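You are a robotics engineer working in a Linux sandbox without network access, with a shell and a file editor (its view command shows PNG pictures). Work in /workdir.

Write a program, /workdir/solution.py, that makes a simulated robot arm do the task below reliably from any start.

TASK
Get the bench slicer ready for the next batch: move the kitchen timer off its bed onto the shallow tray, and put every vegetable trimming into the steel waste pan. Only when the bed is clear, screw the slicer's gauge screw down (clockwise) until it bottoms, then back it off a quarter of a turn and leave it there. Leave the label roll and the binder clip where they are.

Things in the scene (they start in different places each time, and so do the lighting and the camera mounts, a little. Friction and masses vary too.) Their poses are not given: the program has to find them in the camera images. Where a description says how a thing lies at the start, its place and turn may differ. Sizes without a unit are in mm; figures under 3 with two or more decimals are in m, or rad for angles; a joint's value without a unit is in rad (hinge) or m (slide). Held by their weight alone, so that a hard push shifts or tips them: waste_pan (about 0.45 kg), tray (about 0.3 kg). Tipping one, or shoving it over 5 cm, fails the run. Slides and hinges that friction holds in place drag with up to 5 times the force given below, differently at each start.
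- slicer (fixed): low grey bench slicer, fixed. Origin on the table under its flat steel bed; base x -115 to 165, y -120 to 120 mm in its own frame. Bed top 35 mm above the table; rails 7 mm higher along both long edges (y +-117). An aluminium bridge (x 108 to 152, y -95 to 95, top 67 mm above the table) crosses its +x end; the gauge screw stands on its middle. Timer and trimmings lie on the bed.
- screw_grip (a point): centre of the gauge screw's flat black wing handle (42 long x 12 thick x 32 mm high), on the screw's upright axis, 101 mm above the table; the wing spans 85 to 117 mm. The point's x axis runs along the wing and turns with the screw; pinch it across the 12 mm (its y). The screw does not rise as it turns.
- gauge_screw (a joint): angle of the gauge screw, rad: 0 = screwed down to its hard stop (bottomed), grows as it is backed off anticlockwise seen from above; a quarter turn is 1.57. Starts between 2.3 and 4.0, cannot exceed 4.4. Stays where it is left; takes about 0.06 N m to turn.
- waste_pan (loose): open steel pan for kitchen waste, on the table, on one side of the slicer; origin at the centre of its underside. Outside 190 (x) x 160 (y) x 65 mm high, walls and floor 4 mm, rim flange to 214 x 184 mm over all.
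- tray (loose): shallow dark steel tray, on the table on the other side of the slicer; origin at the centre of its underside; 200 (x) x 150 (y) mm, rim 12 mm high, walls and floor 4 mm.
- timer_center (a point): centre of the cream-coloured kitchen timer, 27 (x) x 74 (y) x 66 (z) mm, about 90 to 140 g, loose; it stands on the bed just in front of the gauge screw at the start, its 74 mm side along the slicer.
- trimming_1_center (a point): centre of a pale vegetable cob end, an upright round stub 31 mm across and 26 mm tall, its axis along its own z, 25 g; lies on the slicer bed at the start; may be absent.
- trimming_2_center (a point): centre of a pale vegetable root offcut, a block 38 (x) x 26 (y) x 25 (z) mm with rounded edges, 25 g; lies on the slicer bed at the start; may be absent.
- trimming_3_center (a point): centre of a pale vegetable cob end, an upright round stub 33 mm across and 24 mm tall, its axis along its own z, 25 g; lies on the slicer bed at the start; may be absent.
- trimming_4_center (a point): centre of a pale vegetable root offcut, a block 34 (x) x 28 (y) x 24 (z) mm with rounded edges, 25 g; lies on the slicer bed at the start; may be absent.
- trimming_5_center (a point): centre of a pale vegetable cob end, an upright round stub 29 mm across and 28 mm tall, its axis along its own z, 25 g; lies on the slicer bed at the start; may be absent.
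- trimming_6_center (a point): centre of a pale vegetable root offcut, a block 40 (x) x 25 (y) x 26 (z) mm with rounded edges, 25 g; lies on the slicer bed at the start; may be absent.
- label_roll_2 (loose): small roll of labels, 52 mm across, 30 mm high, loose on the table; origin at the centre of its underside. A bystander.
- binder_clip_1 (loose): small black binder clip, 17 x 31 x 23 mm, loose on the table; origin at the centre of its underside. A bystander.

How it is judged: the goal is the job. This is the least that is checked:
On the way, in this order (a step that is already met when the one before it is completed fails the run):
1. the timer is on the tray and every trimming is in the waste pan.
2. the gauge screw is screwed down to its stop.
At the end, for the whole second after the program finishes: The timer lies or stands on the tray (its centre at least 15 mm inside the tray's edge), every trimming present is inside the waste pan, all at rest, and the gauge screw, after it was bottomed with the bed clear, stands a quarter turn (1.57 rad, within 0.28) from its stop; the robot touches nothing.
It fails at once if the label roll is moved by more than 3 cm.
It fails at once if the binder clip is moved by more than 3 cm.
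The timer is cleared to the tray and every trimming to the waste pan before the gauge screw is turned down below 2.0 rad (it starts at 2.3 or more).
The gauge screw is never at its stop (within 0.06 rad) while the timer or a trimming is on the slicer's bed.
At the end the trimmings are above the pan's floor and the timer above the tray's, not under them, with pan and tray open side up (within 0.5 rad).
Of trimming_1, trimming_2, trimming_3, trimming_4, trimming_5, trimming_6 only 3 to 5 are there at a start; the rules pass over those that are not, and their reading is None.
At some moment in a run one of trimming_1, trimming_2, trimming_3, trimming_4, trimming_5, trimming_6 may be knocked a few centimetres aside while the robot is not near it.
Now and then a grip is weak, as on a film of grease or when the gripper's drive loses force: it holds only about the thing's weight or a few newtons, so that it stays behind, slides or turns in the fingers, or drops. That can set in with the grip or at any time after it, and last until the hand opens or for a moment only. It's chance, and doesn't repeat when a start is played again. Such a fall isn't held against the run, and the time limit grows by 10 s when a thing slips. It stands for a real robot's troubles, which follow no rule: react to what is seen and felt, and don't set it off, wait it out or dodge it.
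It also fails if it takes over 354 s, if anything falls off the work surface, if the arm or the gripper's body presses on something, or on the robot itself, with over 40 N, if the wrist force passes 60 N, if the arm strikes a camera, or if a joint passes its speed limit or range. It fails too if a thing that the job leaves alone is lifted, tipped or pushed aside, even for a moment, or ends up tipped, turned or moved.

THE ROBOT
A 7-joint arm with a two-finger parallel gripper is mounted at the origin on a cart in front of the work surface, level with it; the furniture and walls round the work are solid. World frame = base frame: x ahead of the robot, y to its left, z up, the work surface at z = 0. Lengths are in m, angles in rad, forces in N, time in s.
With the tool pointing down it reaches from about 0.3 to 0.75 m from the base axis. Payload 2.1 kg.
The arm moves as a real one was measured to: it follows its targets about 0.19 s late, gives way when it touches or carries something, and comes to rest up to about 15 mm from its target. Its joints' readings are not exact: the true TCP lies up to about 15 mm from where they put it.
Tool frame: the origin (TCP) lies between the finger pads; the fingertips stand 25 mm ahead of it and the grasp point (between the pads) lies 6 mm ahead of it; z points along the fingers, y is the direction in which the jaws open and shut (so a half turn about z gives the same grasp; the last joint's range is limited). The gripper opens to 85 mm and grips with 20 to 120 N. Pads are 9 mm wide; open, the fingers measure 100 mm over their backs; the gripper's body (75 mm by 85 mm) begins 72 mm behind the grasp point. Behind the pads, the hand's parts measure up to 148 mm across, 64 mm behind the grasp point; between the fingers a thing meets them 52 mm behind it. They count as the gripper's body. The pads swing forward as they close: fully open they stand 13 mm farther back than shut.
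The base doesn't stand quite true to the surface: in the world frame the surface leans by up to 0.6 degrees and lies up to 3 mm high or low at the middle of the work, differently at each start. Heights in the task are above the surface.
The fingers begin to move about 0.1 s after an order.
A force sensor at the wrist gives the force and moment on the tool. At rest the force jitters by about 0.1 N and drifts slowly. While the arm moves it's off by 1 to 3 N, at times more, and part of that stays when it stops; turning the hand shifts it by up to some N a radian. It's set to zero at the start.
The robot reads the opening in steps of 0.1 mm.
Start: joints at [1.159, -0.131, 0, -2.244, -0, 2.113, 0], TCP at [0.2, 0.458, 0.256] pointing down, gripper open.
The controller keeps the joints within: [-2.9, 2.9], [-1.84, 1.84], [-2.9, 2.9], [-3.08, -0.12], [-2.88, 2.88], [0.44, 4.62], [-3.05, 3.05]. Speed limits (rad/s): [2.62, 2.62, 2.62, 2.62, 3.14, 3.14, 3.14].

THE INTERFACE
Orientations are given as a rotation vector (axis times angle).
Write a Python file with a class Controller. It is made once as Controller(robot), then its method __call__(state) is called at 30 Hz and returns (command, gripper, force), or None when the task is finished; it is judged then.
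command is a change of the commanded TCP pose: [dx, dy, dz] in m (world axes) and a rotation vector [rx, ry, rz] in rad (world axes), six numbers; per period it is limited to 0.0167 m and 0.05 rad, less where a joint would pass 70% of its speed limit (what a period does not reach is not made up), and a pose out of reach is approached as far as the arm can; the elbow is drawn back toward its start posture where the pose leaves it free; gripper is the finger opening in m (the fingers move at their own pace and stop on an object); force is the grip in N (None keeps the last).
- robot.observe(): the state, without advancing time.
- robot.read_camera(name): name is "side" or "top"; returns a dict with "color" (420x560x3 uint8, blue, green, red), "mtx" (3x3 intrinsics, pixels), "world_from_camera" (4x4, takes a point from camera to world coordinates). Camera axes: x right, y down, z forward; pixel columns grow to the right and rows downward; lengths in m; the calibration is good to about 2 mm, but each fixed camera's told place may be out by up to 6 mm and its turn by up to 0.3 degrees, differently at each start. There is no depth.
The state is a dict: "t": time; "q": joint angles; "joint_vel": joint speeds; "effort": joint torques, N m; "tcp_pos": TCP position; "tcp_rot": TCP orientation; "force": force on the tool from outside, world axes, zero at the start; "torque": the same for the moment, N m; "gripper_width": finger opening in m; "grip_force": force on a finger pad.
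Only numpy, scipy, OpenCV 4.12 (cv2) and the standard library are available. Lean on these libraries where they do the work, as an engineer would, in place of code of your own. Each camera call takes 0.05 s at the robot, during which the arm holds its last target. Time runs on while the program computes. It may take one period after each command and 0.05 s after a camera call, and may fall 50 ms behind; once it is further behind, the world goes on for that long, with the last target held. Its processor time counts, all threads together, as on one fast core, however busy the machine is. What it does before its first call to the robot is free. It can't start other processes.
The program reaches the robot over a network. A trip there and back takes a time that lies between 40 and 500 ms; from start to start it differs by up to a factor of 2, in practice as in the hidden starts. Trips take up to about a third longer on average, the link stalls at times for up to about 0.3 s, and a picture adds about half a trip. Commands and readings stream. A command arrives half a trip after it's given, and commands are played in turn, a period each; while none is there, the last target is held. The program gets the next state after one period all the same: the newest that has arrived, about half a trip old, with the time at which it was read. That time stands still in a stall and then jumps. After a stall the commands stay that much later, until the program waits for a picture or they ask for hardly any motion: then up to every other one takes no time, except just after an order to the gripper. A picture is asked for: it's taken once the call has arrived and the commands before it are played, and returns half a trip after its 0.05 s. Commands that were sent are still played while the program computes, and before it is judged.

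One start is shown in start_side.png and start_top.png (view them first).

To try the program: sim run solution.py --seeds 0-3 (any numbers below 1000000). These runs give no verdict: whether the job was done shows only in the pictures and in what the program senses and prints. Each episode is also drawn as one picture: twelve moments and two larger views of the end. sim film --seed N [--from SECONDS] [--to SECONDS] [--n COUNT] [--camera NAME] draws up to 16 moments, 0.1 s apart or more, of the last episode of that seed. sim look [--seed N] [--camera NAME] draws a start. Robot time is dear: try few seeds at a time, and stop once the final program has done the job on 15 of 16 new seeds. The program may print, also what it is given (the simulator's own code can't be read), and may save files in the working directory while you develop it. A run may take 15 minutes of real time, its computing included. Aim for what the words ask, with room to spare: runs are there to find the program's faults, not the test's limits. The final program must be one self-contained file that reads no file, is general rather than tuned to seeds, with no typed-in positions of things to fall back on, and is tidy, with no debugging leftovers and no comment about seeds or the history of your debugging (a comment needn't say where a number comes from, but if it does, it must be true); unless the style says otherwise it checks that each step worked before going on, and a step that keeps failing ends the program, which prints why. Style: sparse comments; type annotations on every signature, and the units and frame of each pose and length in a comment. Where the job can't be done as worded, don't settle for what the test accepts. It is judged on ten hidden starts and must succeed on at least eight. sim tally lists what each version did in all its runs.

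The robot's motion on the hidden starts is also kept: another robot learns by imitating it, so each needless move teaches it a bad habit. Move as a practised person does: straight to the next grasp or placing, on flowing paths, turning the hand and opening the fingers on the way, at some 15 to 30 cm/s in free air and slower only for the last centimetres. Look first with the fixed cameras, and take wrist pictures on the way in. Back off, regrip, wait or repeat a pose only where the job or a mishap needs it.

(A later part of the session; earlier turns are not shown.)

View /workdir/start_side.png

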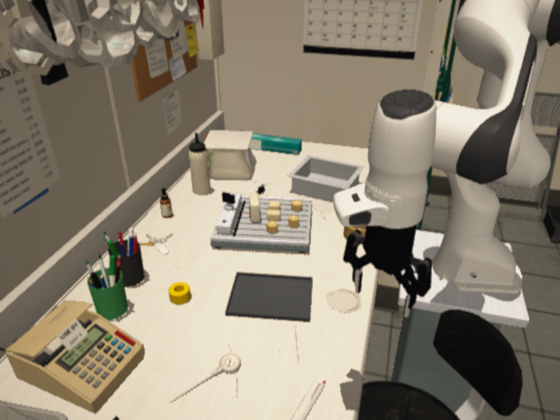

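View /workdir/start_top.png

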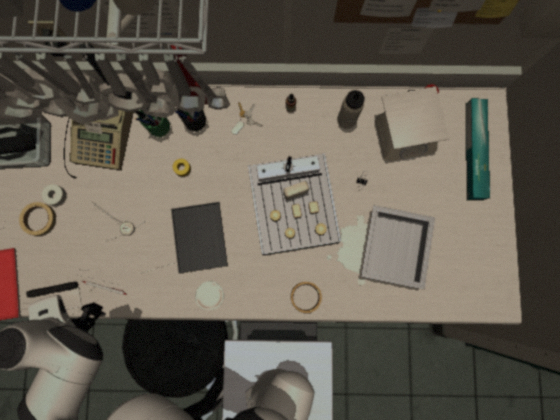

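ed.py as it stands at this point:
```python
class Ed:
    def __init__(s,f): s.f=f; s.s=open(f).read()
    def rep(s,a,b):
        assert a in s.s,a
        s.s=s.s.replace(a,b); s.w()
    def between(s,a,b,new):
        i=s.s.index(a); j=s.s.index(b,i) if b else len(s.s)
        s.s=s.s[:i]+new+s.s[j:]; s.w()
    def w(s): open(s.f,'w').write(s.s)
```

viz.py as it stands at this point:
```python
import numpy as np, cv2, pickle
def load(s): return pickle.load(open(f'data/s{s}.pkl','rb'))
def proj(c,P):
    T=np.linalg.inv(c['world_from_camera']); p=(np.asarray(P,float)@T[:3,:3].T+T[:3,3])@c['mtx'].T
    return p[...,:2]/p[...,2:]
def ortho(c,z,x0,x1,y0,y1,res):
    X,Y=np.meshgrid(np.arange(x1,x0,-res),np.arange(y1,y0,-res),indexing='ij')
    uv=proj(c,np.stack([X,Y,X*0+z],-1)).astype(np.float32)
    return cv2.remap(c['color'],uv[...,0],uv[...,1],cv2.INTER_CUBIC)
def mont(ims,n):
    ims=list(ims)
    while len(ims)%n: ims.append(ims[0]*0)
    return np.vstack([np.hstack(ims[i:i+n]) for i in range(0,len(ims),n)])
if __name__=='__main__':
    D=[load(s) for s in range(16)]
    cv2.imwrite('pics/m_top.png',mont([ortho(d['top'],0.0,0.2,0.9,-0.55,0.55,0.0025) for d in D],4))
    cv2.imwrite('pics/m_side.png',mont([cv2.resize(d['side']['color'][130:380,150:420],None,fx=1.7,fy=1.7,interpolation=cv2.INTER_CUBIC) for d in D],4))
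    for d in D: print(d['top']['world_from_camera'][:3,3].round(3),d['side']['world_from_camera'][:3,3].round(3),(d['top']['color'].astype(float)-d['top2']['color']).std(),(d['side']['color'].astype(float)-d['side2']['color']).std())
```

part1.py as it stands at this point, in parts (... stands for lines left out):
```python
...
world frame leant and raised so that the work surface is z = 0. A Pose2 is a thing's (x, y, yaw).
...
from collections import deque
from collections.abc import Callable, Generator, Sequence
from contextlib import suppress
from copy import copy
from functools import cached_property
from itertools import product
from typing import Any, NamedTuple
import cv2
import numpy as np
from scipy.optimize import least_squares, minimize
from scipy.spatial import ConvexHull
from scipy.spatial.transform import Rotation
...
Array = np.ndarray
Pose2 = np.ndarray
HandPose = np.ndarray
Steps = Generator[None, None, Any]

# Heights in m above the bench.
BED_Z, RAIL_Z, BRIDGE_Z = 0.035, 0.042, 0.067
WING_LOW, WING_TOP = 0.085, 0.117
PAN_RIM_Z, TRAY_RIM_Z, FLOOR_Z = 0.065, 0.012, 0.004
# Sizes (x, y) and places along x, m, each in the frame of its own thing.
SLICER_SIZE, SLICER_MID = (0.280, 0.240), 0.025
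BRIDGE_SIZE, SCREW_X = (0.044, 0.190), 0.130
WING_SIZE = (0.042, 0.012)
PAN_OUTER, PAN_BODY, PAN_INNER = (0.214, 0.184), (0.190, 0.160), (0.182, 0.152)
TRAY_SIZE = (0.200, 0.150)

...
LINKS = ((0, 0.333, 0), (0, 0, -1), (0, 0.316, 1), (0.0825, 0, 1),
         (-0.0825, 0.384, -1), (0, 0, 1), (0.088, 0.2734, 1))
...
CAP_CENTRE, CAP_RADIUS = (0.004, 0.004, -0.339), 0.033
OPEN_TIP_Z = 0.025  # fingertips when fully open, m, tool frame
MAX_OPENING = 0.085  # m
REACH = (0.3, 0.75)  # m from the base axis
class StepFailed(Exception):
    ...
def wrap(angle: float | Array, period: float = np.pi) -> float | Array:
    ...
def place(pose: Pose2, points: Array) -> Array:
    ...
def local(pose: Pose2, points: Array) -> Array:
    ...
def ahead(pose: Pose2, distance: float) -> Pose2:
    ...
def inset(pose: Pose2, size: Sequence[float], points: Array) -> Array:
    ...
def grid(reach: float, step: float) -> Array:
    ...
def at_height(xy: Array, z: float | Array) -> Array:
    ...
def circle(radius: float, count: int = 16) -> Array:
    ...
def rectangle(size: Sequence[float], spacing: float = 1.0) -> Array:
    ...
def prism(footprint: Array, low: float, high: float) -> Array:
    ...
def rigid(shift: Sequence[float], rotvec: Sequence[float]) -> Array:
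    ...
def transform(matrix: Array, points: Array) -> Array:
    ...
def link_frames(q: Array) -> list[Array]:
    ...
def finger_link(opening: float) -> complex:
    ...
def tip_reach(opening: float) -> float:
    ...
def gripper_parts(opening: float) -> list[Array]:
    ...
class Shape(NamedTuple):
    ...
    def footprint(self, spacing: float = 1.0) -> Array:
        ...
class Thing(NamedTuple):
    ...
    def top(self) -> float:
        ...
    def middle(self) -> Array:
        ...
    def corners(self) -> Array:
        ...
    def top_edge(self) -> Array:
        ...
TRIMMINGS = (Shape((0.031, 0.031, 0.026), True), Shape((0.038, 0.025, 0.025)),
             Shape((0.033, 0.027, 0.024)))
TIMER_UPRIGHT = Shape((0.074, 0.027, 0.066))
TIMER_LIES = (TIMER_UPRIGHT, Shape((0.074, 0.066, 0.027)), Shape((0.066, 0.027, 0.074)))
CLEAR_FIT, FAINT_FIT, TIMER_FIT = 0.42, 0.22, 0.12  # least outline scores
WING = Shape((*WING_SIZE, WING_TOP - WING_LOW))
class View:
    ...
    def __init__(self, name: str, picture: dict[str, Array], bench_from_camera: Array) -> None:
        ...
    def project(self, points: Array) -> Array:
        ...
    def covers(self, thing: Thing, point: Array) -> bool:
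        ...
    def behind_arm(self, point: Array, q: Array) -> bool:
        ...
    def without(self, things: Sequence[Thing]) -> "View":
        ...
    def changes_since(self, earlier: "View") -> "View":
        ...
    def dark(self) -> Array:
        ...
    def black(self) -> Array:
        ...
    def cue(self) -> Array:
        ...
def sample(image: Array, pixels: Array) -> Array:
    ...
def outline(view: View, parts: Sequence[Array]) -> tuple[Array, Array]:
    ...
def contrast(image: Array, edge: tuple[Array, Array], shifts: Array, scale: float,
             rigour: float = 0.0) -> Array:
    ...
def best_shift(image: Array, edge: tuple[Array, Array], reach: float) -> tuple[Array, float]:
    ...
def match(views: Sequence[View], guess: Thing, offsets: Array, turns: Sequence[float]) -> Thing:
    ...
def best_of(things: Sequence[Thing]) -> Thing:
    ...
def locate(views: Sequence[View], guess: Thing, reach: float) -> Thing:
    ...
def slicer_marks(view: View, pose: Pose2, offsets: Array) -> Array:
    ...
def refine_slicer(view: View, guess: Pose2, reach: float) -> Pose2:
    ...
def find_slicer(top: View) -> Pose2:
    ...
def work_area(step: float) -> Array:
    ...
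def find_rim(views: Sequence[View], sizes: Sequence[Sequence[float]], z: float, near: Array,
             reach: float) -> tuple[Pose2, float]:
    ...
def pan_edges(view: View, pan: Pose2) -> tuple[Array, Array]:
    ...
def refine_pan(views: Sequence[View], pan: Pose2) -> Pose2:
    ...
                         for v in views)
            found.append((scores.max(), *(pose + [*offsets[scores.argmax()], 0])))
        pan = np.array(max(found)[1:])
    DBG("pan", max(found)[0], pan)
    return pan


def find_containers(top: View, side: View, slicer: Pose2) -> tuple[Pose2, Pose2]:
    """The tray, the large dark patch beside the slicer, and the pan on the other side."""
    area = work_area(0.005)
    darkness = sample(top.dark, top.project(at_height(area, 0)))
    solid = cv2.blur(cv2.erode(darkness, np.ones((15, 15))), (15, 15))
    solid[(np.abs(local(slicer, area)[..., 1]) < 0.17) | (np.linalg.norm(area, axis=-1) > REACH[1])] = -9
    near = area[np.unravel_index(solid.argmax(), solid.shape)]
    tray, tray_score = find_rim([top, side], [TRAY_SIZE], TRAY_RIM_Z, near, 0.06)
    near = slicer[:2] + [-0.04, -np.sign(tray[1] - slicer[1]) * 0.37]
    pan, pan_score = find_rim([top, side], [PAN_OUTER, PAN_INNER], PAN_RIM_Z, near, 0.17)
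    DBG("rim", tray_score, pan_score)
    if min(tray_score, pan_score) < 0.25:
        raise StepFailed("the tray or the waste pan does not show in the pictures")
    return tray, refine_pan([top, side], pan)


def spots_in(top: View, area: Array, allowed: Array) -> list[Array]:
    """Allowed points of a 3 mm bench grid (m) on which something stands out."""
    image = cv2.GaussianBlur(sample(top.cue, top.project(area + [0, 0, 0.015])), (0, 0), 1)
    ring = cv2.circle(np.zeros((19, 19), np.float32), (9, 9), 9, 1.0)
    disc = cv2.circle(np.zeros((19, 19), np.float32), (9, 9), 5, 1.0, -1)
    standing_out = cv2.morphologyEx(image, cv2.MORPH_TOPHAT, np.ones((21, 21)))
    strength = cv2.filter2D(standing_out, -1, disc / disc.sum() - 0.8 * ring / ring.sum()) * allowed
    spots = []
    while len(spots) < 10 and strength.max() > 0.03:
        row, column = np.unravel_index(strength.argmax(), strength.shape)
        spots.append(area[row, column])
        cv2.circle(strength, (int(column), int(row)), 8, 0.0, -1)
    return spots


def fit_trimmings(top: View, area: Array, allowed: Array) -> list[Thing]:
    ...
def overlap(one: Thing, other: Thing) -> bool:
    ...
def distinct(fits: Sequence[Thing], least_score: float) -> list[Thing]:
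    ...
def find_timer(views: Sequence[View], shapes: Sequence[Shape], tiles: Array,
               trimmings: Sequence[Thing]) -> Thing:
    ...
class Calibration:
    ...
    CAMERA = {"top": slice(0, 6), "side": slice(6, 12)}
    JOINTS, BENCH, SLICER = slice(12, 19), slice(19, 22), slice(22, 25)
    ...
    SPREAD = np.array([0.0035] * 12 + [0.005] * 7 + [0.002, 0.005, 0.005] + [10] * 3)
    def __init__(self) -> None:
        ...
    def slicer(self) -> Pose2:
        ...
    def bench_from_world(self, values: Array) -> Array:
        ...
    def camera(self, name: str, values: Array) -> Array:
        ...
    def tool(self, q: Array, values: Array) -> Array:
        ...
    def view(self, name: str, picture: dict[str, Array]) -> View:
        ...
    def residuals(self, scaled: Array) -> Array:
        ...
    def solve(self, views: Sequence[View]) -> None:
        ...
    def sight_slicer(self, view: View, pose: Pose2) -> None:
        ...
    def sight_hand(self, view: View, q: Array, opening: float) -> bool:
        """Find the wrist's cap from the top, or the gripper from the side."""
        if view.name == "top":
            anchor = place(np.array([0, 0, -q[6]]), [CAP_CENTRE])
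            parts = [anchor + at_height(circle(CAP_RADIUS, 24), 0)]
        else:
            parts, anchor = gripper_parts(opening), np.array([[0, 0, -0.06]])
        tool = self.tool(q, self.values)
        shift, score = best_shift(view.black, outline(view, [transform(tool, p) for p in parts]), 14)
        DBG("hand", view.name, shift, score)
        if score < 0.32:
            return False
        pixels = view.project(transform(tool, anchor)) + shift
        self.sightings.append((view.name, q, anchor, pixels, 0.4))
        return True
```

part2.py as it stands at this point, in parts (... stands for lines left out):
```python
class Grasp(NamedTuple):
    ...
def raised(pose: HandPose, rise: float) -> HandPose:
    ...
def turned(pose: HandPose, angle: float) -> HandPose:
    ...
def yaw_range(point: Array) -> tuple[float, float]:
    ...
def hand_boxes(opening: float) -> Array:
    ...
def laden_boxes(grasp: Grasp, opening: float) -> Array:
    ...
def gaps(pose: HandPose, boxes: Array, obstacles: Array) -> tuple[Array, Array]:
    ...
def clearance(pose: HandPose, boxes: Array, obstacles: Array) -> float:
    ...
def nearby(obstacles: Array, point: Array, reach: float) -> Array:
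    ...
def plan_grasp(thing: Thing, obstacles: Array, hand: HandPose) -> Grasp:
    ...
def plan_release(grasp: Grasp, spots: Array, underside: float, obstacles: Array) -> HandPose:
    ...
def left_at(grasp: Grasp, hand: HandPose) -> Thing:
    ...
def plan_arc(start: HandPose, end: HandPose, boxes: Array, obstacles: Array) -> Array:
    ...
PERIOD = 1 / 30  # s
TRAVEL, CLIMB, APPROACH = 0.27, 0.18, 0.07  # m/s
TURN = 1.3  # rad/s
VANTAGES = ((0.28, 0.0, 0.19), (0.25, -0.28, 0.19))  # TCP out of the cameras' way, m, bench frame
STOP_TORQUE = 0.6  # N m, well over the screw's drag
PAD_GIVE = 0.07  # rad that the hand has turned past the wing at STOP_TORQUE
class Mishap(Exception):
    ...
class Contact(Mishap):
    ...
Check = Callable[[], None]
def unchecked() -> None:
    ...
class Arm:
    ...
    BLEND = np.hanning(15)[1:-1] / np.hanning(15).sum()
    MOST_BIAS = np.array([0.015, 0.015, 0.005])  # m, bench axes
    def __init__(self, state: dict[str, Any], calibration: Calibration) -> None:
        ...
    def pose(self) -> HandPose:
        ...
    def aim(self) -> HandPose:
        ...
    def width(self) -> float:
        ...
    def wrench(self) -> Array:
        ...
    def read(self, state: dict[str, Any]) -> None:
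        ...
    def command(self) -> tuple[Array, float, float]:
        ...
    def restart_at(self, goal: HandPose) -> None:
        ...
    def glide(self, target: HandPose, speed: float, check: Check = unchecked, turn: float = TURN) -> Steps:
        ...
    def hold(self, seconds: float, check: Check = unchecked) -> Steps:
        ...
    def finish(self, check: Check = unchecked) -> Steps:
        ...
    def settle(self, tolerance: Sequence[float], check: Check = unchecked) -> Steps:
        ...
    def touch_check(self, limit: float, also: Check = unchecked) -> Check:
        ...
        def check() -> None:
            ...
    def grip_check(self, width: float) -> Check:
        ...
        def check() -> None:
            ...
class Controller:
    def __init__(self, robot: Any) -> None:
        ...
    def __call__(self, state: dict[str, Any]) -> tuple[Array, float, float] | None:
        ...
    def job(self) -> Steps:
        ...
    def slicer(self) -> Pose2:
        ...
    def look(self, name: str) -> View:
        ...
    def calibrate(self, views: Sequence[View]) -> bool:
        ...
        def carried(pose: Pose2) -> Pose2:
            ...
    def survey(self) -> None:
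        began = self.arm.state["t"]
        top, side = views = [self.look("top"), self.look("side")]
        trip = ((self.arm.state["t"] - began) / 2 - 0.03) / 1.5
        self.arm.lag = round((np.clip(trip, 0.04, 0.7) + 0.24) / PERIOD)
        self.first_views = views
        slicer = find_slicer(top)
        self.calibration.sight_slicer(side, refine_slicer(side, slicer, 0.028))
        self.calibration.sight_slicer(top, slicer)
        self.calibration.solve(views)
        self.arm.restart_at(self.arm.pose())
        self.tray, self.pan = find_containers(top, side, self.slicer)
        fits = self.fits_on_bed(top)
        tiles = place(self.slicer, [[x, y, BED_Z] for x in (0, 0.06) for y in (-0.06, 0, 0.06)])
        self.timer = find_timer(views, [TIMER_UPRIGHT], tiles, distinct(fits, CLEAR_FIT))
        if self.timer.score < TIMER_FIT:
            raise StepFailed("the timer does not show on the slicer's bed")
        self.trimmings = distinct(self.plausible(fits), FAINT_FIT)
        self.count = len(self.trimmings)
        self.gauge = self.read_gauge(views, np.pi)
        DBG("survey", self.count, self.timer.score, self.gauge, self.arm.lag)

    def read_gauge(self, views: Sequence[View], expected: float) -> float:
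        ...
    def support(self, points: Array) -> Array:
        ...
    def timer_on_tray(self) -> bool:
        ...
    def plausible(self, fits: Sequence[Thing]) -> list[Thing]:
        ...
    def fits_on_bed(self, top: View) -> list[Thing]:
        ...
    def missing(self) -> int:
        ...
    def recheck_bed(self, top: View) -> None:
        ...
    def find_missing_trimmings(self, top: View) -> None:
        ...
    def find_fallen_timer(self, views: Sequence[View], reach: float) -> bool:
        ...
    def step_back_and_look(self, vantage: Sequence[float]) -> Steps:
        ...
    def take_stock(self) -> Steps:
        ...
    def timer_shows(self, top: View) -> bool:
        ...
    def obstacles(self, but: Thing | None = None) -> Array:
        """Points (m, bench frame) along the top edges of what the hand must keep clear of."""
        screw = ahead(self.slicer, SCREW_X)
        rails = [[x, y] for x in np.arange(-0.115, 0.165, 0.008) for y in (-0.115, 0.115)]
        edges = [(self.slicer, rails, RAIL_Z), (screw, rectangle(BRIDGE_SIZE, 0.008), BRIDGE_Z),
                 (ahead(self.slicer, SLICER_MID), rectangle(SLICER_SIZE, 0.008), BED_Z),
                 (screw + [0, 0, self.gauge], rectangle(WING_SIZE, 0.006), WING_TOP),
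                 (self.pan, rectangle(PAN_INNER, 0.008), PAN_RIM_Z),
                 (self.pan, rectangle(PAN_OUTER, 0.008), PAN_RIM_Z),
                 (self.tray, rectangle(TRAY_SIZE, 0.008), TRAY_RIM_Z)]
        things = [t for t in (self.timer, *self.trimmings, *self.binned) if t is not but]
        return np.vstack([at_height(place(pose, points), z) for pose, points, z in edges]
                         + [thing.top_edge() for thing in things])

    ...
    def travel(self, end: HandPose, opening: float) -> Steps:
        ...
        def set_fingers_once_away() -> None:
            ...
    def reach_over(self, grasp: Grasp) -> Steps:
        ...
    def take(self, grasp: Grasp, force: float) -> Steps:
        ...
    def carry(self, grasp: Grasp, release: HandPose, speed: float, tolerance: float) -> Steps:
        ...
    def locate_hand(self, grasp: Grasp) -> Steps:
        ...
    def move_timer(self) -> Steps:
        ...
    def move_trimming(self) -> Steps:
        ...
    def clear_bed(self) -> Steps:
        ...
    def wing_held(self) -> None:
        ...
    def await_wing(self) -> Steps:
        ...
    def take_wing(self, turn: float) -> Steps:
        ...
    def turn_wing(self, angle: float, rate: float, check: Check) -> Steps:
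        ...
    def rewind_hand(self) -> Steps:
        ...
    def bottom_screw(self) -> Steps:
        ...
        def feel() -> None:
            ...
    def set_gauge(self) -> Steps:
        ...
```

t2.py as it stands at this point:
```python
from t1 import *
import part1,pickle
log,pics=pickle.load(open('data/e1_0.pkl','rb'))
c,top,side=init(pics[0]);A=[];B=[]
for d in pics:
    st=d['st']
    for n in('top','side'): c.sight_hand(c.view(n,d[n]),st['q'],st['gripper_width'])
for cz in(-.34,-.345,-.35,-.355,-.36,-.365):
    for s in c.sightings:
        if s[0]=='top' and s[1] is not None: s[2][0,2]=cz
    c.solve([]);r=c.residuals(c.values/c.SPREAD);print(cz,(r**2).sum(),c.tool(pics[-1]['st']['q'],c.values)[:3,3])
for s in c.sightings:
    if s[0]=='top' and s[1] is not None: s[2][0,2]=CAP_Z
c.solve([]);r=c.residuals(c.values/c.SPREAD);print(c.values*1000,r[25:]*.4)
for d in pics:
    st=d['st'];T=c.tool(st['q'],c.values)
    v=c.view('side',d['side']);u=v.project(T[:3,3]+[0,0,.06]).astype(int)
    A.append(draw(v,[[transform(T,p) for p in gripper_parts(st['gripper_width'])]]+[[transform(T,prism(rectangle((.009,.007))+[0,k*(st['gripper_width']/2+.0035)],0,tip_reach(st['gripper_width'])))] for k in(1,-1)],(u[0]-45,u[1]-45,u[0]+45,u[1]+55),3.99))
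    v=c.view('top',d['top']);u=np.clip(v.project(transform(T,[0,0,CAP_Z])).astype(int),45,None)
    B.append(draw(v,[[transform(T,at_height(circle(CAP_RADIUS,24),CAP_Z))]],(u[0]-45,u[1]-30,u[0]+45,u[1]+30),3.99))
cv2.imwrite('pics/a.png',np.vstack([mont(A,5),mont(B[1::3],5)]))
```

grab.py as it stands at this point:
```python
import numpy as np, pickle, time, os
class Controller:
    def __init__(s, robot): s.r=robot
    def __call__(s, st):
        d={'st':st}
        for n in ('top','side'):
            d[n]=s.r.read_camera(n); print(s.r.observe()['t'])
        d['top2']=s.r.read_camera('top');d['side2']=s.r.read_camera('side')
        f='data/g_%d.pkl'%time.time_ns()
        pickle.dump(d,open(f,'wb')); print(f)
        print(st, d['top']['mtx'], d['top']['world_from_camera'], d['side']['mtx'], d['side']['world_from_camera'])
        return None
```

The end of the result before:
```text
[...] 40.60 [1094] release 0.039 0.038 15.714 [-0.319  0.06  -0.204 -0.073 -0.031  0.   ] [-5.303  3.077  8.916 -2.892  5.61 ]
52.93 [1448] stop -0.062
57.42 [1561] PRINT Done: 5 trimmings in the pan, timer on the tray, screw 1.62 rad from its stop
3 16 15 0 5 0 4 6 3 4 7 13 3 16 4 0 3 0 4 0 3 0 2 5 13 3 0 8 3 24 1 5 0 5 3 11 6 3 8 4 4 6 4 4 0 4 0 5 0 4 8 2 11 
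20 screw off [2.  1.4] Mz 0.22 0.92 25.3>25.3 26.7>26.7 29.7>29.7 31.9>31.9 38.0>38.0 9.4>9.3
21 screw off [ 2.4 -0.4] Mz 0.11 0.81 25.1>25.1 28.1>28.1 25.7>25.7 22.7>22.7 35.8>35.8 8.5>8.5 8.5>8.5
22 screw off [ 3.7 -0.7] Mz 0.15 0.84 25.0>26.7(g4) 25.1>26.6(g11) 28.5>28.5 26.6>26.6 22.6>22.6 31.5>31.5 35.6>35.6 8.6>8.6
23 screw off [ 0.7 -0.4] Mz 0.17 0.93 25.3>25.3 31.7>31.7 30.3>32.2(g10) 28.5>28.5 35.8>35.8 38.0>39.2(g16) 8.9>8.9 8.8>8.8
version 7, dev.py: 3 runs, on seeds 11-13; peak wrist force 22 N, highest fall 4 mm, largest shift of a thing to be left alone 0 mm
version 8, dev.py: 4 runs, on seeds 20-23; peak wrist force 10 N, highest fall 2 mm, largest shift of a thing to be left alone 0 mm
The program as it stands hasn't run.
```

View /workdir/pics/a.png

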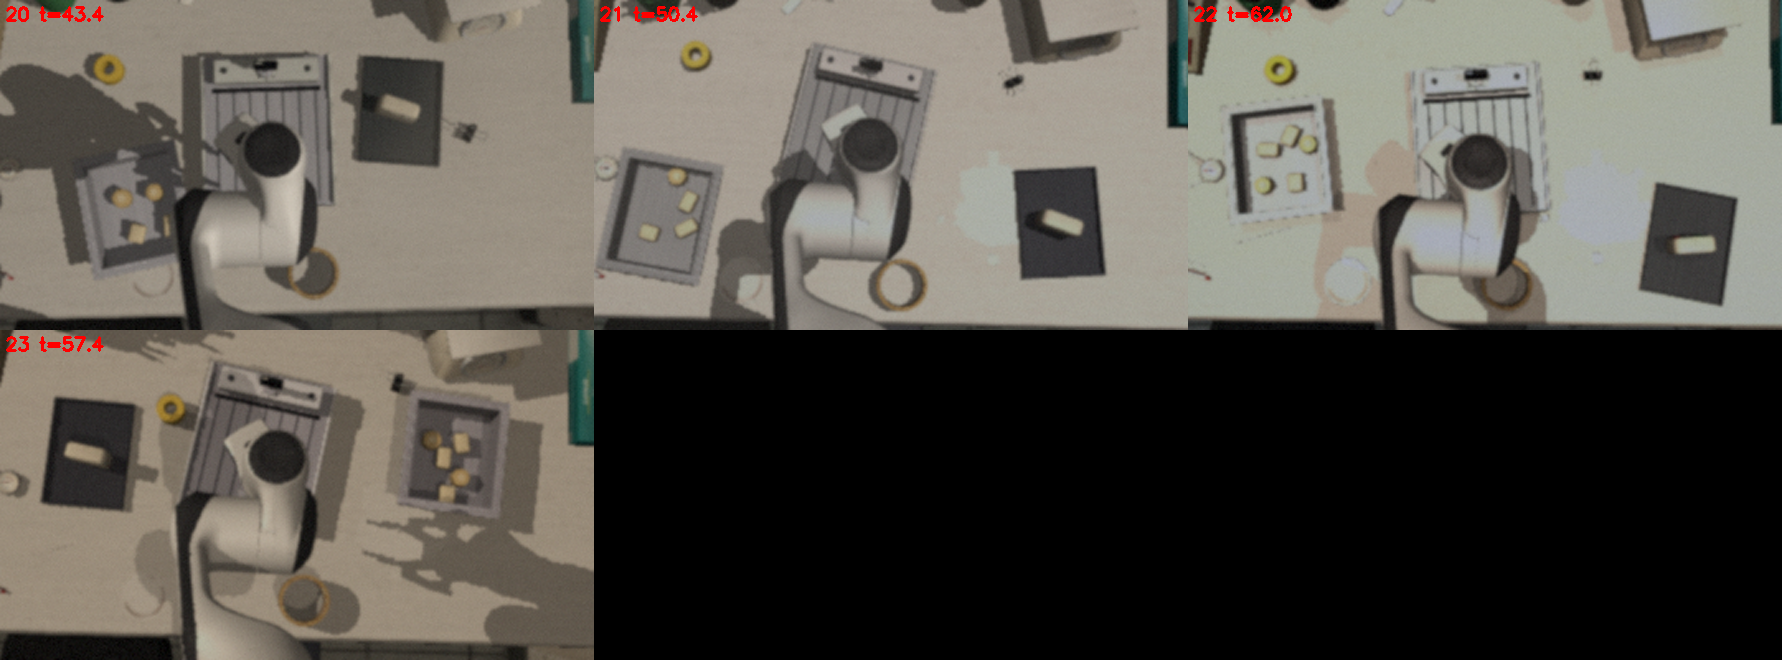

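```bash
cd /workdir; python3 - <<'E'
from ed import Ed
e=Ed('part1.py')
e.between("def find_containers","def spots_in",'''def find_tray(top: View, side: View, slicer: Pose2) -> Pose2:
    """Of the large dark patches beside the slicer, the one with the tray's rim."""
    area = work_area(0.005)
    darkness = sample(top.dark, top.project(at_height(area, 0)))
    solid = cv2.blur(cv2.erode(darkness, np.ones((15, 15))), (15, 15))
    solid[np.abs(local(slicer, area)[..., 1]) < 0.17] = -np.inf
    solid[np.linalg.norm(area, axis=-1) > REACH[1]] = -np.inf
    fits = []
    while len(fits) < 6 and all(score < 0.6 for _, score in fits):
        near = area[np.unravel_index(solid.argmax(), solid.shape)]
        fits.append(find_rim([top, side], [TRAY_SIZE], TRAY_RIM_Z, near, 0.06))
        solid[np.linalg.norm(area - near, axis=-1) < 0.08] = -np.inf
    tray, score = max(fits, key=lambda fit: fit[1])
    DBG("rim", len(fits), score)
    if score < 0.4:
        raise StepFailed("the tray does not show in the pictures")
    return tray


def find_pan(views: Sequence[View], slicer: Pose2, tray: Pose2) -> Pose2:
    """Search the side of the slicer away from the tray."""
    near = slicer[:2] + [-0.04, -np.sign(tray[1] - slicer[1]) * 0.37]
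    pan, score = find_rim(views, [PAN_OUTER, PAN_INNER], PAN_RIM_Z, near, 0.17)
    DBG("rim", score, pan[:2] - near)
    if score < 0.25:
        raise StepFailed("the waste pan does not show in the pictures")
    return refine_pan(views, pan)


def find_clutter(top: View, known: Sequence[tuple[Pose2, Sequence[float]]]) -> Array:
    """Top points (m, bench frame) of what is vivid or black outside the known rectangles (m)."""
    area = at_height(work_area(0.005), CLUTTER_Z)
    cue, dark = (sample(image, top.project(area)) for image in (top.cue, top.dark))
    outside = np.all([inset(pose, size, area) < -0.015 for pose, size in known], 0)
    return area[outside & ((cue > np.median(cue) + 0.3) | (dark > np.median(dark) + 1.05))]


''')
e.rep("score < 0.32","score < 0.25")
e.rep("# Sizes (x, y)","CLUTTER_Z = 0.030\n# Sizes (x, y)")
e=Ed('part2.py')
e.rep("        self.tray, self.pan = find_containers(top, side, self.slicer)\n",'''        self.tray = find_tray(top, side, self.slicer)
        self.pan = find_pan(views, self.slicer, self.tray)
        self.clutter = find_clutter(top, [(ahead(self.slicer, SLICER_MID), SLICER_SIZE),
                                          (self.tray, TRAY_SIZE), (self.pan, PAN_OUTER)])
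''')
e.rep("for thing in things])","for thing in things] + [self.clutter])")
E
sed -i "/top2/d; /print(st,/d; s/; print(s.r.observe()\['t'\])//" grab.py; sim run grab.py --seeds 30-61 > g.log; python3 - <<'E'
import re,os
t=open('g.log').read()
for s,f in re.findall(r'seed (\d+):.*?(data/g_\d+.pkl)',t,re.S): os.rename(f,'data/s%s.pkl'%s)
E
cat > t6.py <<'E'
import builtins,time,numpy as np,cv2
np.set_printoptions(precision=2,suppress=True,linewidth=200)
from viz import load,mont
M=[];builtins.DBG=lambda *a:M.append(a)
exec(open('part1.py').read()+open('part2.py').read())
class Rb:
    def __init__(s,d): s.d=d
    def observe(s): return s.d['st']
    def read_camera(s,n): return s.d[n]
A=[]
for s in range(30,62):
    M.clear();c=Controller(Rb(load(s)));c.survey();top,side=c.first_views
    print(s,'sl %.2f'%slicer_marks(side,c.slicer,np.zeros((1,2)))[0],' | '.join(' '.join('%.2f'%x if isinstance(x,(float,np.floating)) else str([y[0] for y in x] if isinstance(x,list) else x) for x in m[:3]) for i,m in enumerate(M) if i!=3))
    k=1.25;im=cv2.resize(top.color[140:310,110:470],None,fx=k,fy=k).astype(np.uint8);px=lambda P:((top.project(P)-[110,140])*k).round().astype(np.int32)
    for t in c.trimmings+[c.timer]: cv2.polylines(im,[cv2.convexHull(px(t.corners()))],True,(255,0,0) if t is c.timer else (0,0,255))
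    for p,z,h,col in((c.pan,PAN_OUTER,.065,(0,255,0)),(c.tray,TRAY_SIZE,.012,(0,255,255))): cv2.polylines(im,[px(at_height(place(p,rectangle(z)),h))],True,col)
    for u in px(c.clutter): cv2.circle(im,tuple(u),0,(255,0,255))
    A.append(im)
cv2.imwrite('pics/a.png',mont(A,4))
E
python3 t6.py
```

View /workdir/pics/a.png

```text
30 sl 0.82 rim 1 0.74 | rim 0.52 [ 0.06 -0.07] | pan 0.92 [ 0.52  0.28 -0.2 ] | trim [0.75, 0.75, 0.63, 0.62] | wing 0.44 2.71 | survey 4 0.40
31 sl 0.61 rim 1 0.82 | rim 0.55 [-0.02  0.05] | pan 1.37 [ 0.5  -0.38 -0.13] | trim [0.74, 0.72, 0.62, 0.61, 0.6] | wing 0.47 0.49 | survey 5 0.44
32 sl 0.83 rim 1 0.74 | rim 0.46 [ 0.08 -0.11] | pan 1.43 [0.55 0.27 0.07] | trim [0.72, 0.52, 0.47] | wing 0.51 2.85 | survey 3 0.31
33 sl 0.72 rim 1 0.78 | rim 0.47 [-0.02  0.07] | pan 1.26 [ 0.46 -0.29  0.02] | trim [0.77, 0.76, 0.75, 0.6] | wing 0.46 0.29 | survey 4 0.37
34 sl 0.85 rim 1 0.69 | rim 0.46 [-0.03 -0.06] | pan 1.22 [0.44 0.33 0.04] | trim [0.71, 0.6, 0.58] | wing 0.49 2.30 | survey 3 0.40
35 sl 0.82 rim 1 0.72 | rim 0.49 [-0.14 -0.11] | pan 1.14 [0.33 0.26 0.14] | trim [0.72, 0.63, 0.62, 0.62] | wing 0.44 2.65 | survey 4 0.40
36 sl 0.68 rim 1 0.75 | rim 0.48 [0.06 0.07] | pan 1.38 [ 0.54 -0.33  0.15] | trim [0.76, 0.75, 0.63] | wing 0.48 -0.09 | survey 3 0.48
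37 sl 0.73 rim 1 0.72 | rim 0.45 [-0.14 -0.08] | pan 1.14 [ 0.36 -0.44 -0.18] | trim [0.76, 0.66, 0.64] | wing 0.46 0.11 | survey 3 0.43
38 sl 0.75 rim 1 0.64 | rim 0.49 [ 0.01 -0.  ] | pan 1.42 [0.5  0.34 0.  ] | trim [0.74, 0.73, 0.58] | wing 0.47 0.43 | survey 3 0.32
39 sl 0.82 rim 1 0.72 | rim 0.47 [-0.14 -0.06] | pan 1.18 [ 0.35  0.31 -0.1 ] | trim [0.77, 0.75, 0.63, 0.62, 0.62] | wing 0.52 2.48 | survey 5 0.43
40 sl 0.74 rim 1 0.64 | rim 0.49 [-0.08 -0.07] | pan 1.36 [0.39 0.27 0.18] | trim [0.73, 0.72, 0.61, 0.61, 0.6] | wing 0.44 2.91 | survey 5 0.40
41 sl 0.82 rim 1 0.69 | rim 0.42 [-0.11 -0.1 ] | pan 1.20 [0.4  0.3  0.04] | trim [0.69, 0.63, 0.63] | wing 0.43 0.61 | survey 3 0.39
42 sl 0.62 rim 1 0.79 | rim 0.49 [0.1  0.14] | pan 1.22 [ 0.57 -0.3  -0.09] | trim [0.73, 0.58, 0.58, 0.54] | wing 0.47 0.32 | survey 4 0.44
43 sl 0.76 rim 1 0.78 | rim 0.49 [-0.06  0.11] | pan 1.23 [ 0.43 -0.33 -0.09] | trim [0.77, 0.76, 0.76, 0.67, 0.63] | wing 0.45 2.71 | survey 5 0.52
44 sl 0.61 rim 1 0.72 | rim 0.45 [0.07 0.04] | pan 1.19 [ 0.53 -0.35 -0.06] | trim [0.75, 0.75, 0.63, 0.62] | wing 0.44 2.74 | survey 4 0.35
45 sl 0.74 rim 1 0.67 | rim 0.49 [-0.03 -0.01] | pan 1.04 [0.46 0.37 0.05] | trim [0.78, 0.78, 0.74, 0.69] | wing 0.52 0.43 | survey 4 0.49
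46 sl 0.56 rim 1 0.77 | rim 0.47 [-0.08  0.05] | pan 1.29 [ 0.43 -0.35  0.11] | trim [0.79, 0.78, 0.77, 0.67, 0.65] | wing 0.48 -0.09 | survey 5 0.49
47 sl 0.86 rim 1 0.82 | rim 0.43 [-0.07  0.1 ] | pan 1.39 [ 0.42 -0.25  0.13] | trim [0.75, 0.72, 0.6] | wing 0.52 0.58 | survey 3 0.36
48 sl 0.80 rim 1 0.69 | rim 0.49 [-0.15 -0.03] | pan 1.30 [0.34 0.35 0.05] | trim [0.76, 0.75, 0.75, 0.65, 0.65] | wing 0.51 2.91 | survey 5 0.41
49 sl 0.69 rim 1 0.78 | rim 0.53 [-0.04 -0.01] | pan 1.19 [ 0.44 -0.38  0.19] | trim [0.74, 0.73, 0.62, 0.61] | wing 0.47 0.70 | survey 4 0.36
50 sl 0.86 rim 1 0.76 | rim 0.42 [-0.08  0.07] | pan 1.21 [ 0.41 -0.27  0.03] | trim [0.72, 0.63, 0.62, 0.62] | wing 0.49 0.64 | survey 4 0.32
51 sl 0.73 rim 1 0.68 | rim 0.51 [ 0.03 -0.11] | pan 1.48 [0.54 0.24 0.09] | trim [0.77, 0.76, 0.75, 0.61, 0.58] | wing 0.53 2.39 | survey 5 0.46
52 sl 0.84 rim 1 0.75 | rim 0.33 [-0.04  0.07] | pan 0.70 [ 0.45 -0.34 -0.12] | trim [0.71, 0.7, 0.7] | wing 0.54 2.71 | survey 3 0.58
53 sl 0.82 rim 1 0.68 | rim 0.48 [ 0.04 -0.05] | pan 1.17 [0.51 0.33 0.07] | trim [0.76, 0.76, 0.68, 0.67, 0.67] | wing 0.49 0.46 | survey 5 0.49
54 sl 0.73 rim 1 0.71 | rim 0.48 [-0.12 -0.06] | pan 1.25 [ 0.35  0.31 -0.15] | trim [0.71, 0.7, 0.7, 0.54, 0.54] | wing 0.47 2.94 | survey 5 0.39
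55 sl 0.72 rim 1 0.73 | rim 0.53 [-0.04 -0.04] | pan 1.29 [0.46 0.37 0.18] | trim [0.73, 0.73, 0.61, 0.61, 0.6] | wing 0.49 0.55 | survey 5 0.36
56 sl 0.69 rim 1 0.78 | rim 0.47 [0.05 0.05] | pan 1.03 [ 0.55 -0.37 -0.05] | trim [0.75, 0.75, 0.64] | wing 0.49 0.17 | survey 3 0.44
57 sl 0.81 rim 1 0.69 | rim 0.51 [-0.01 -0.1 ] | pan 1.40 [0.49 0.26 0.09] | trim [0.79, 0.78, 0.69, 0.69] | wing 0.51 0.26 | survey 4 0.45
58 sl 0.85 rim 1 0.69 | rim 0.48 [-0.04 -0.13] | pan 1.00 [ 0.44  0.28 -0.14] | trim [0.75, 0.75, 0.75, 0.65, 0.65] | wing 0.46 0.40 | survey 5 0.42
59 sl 0.79 rim 1 0.62 | rim 0.47 [-0.05 -0.11] | pan 1.40 [0.43 0.29 0.19] | trim [0.76, 0.76, 0.64, 0.64, 0.62] | wing 0.49 -0.12 | survey 5 0.47
60 sl 0.72 rim 1 0.75 | rim 0.50 [-0.06  0.09] | pan 1.03 [ 0.41 -0.32  0.19] | trim [0.77, 0.76, 0.68] | wing 0.48 2.45 | survey 3 0.46
61 sl 0.76 rim 1 0.67 | rim 0.50 [ 0.08 -0.09] | pan 1.48 [0.56 0.32 0.18] | trim [0.75, 0.75, 0.75, 0.62, 0.6] | wing 0.48 0.23 | survey 5 0.42
```

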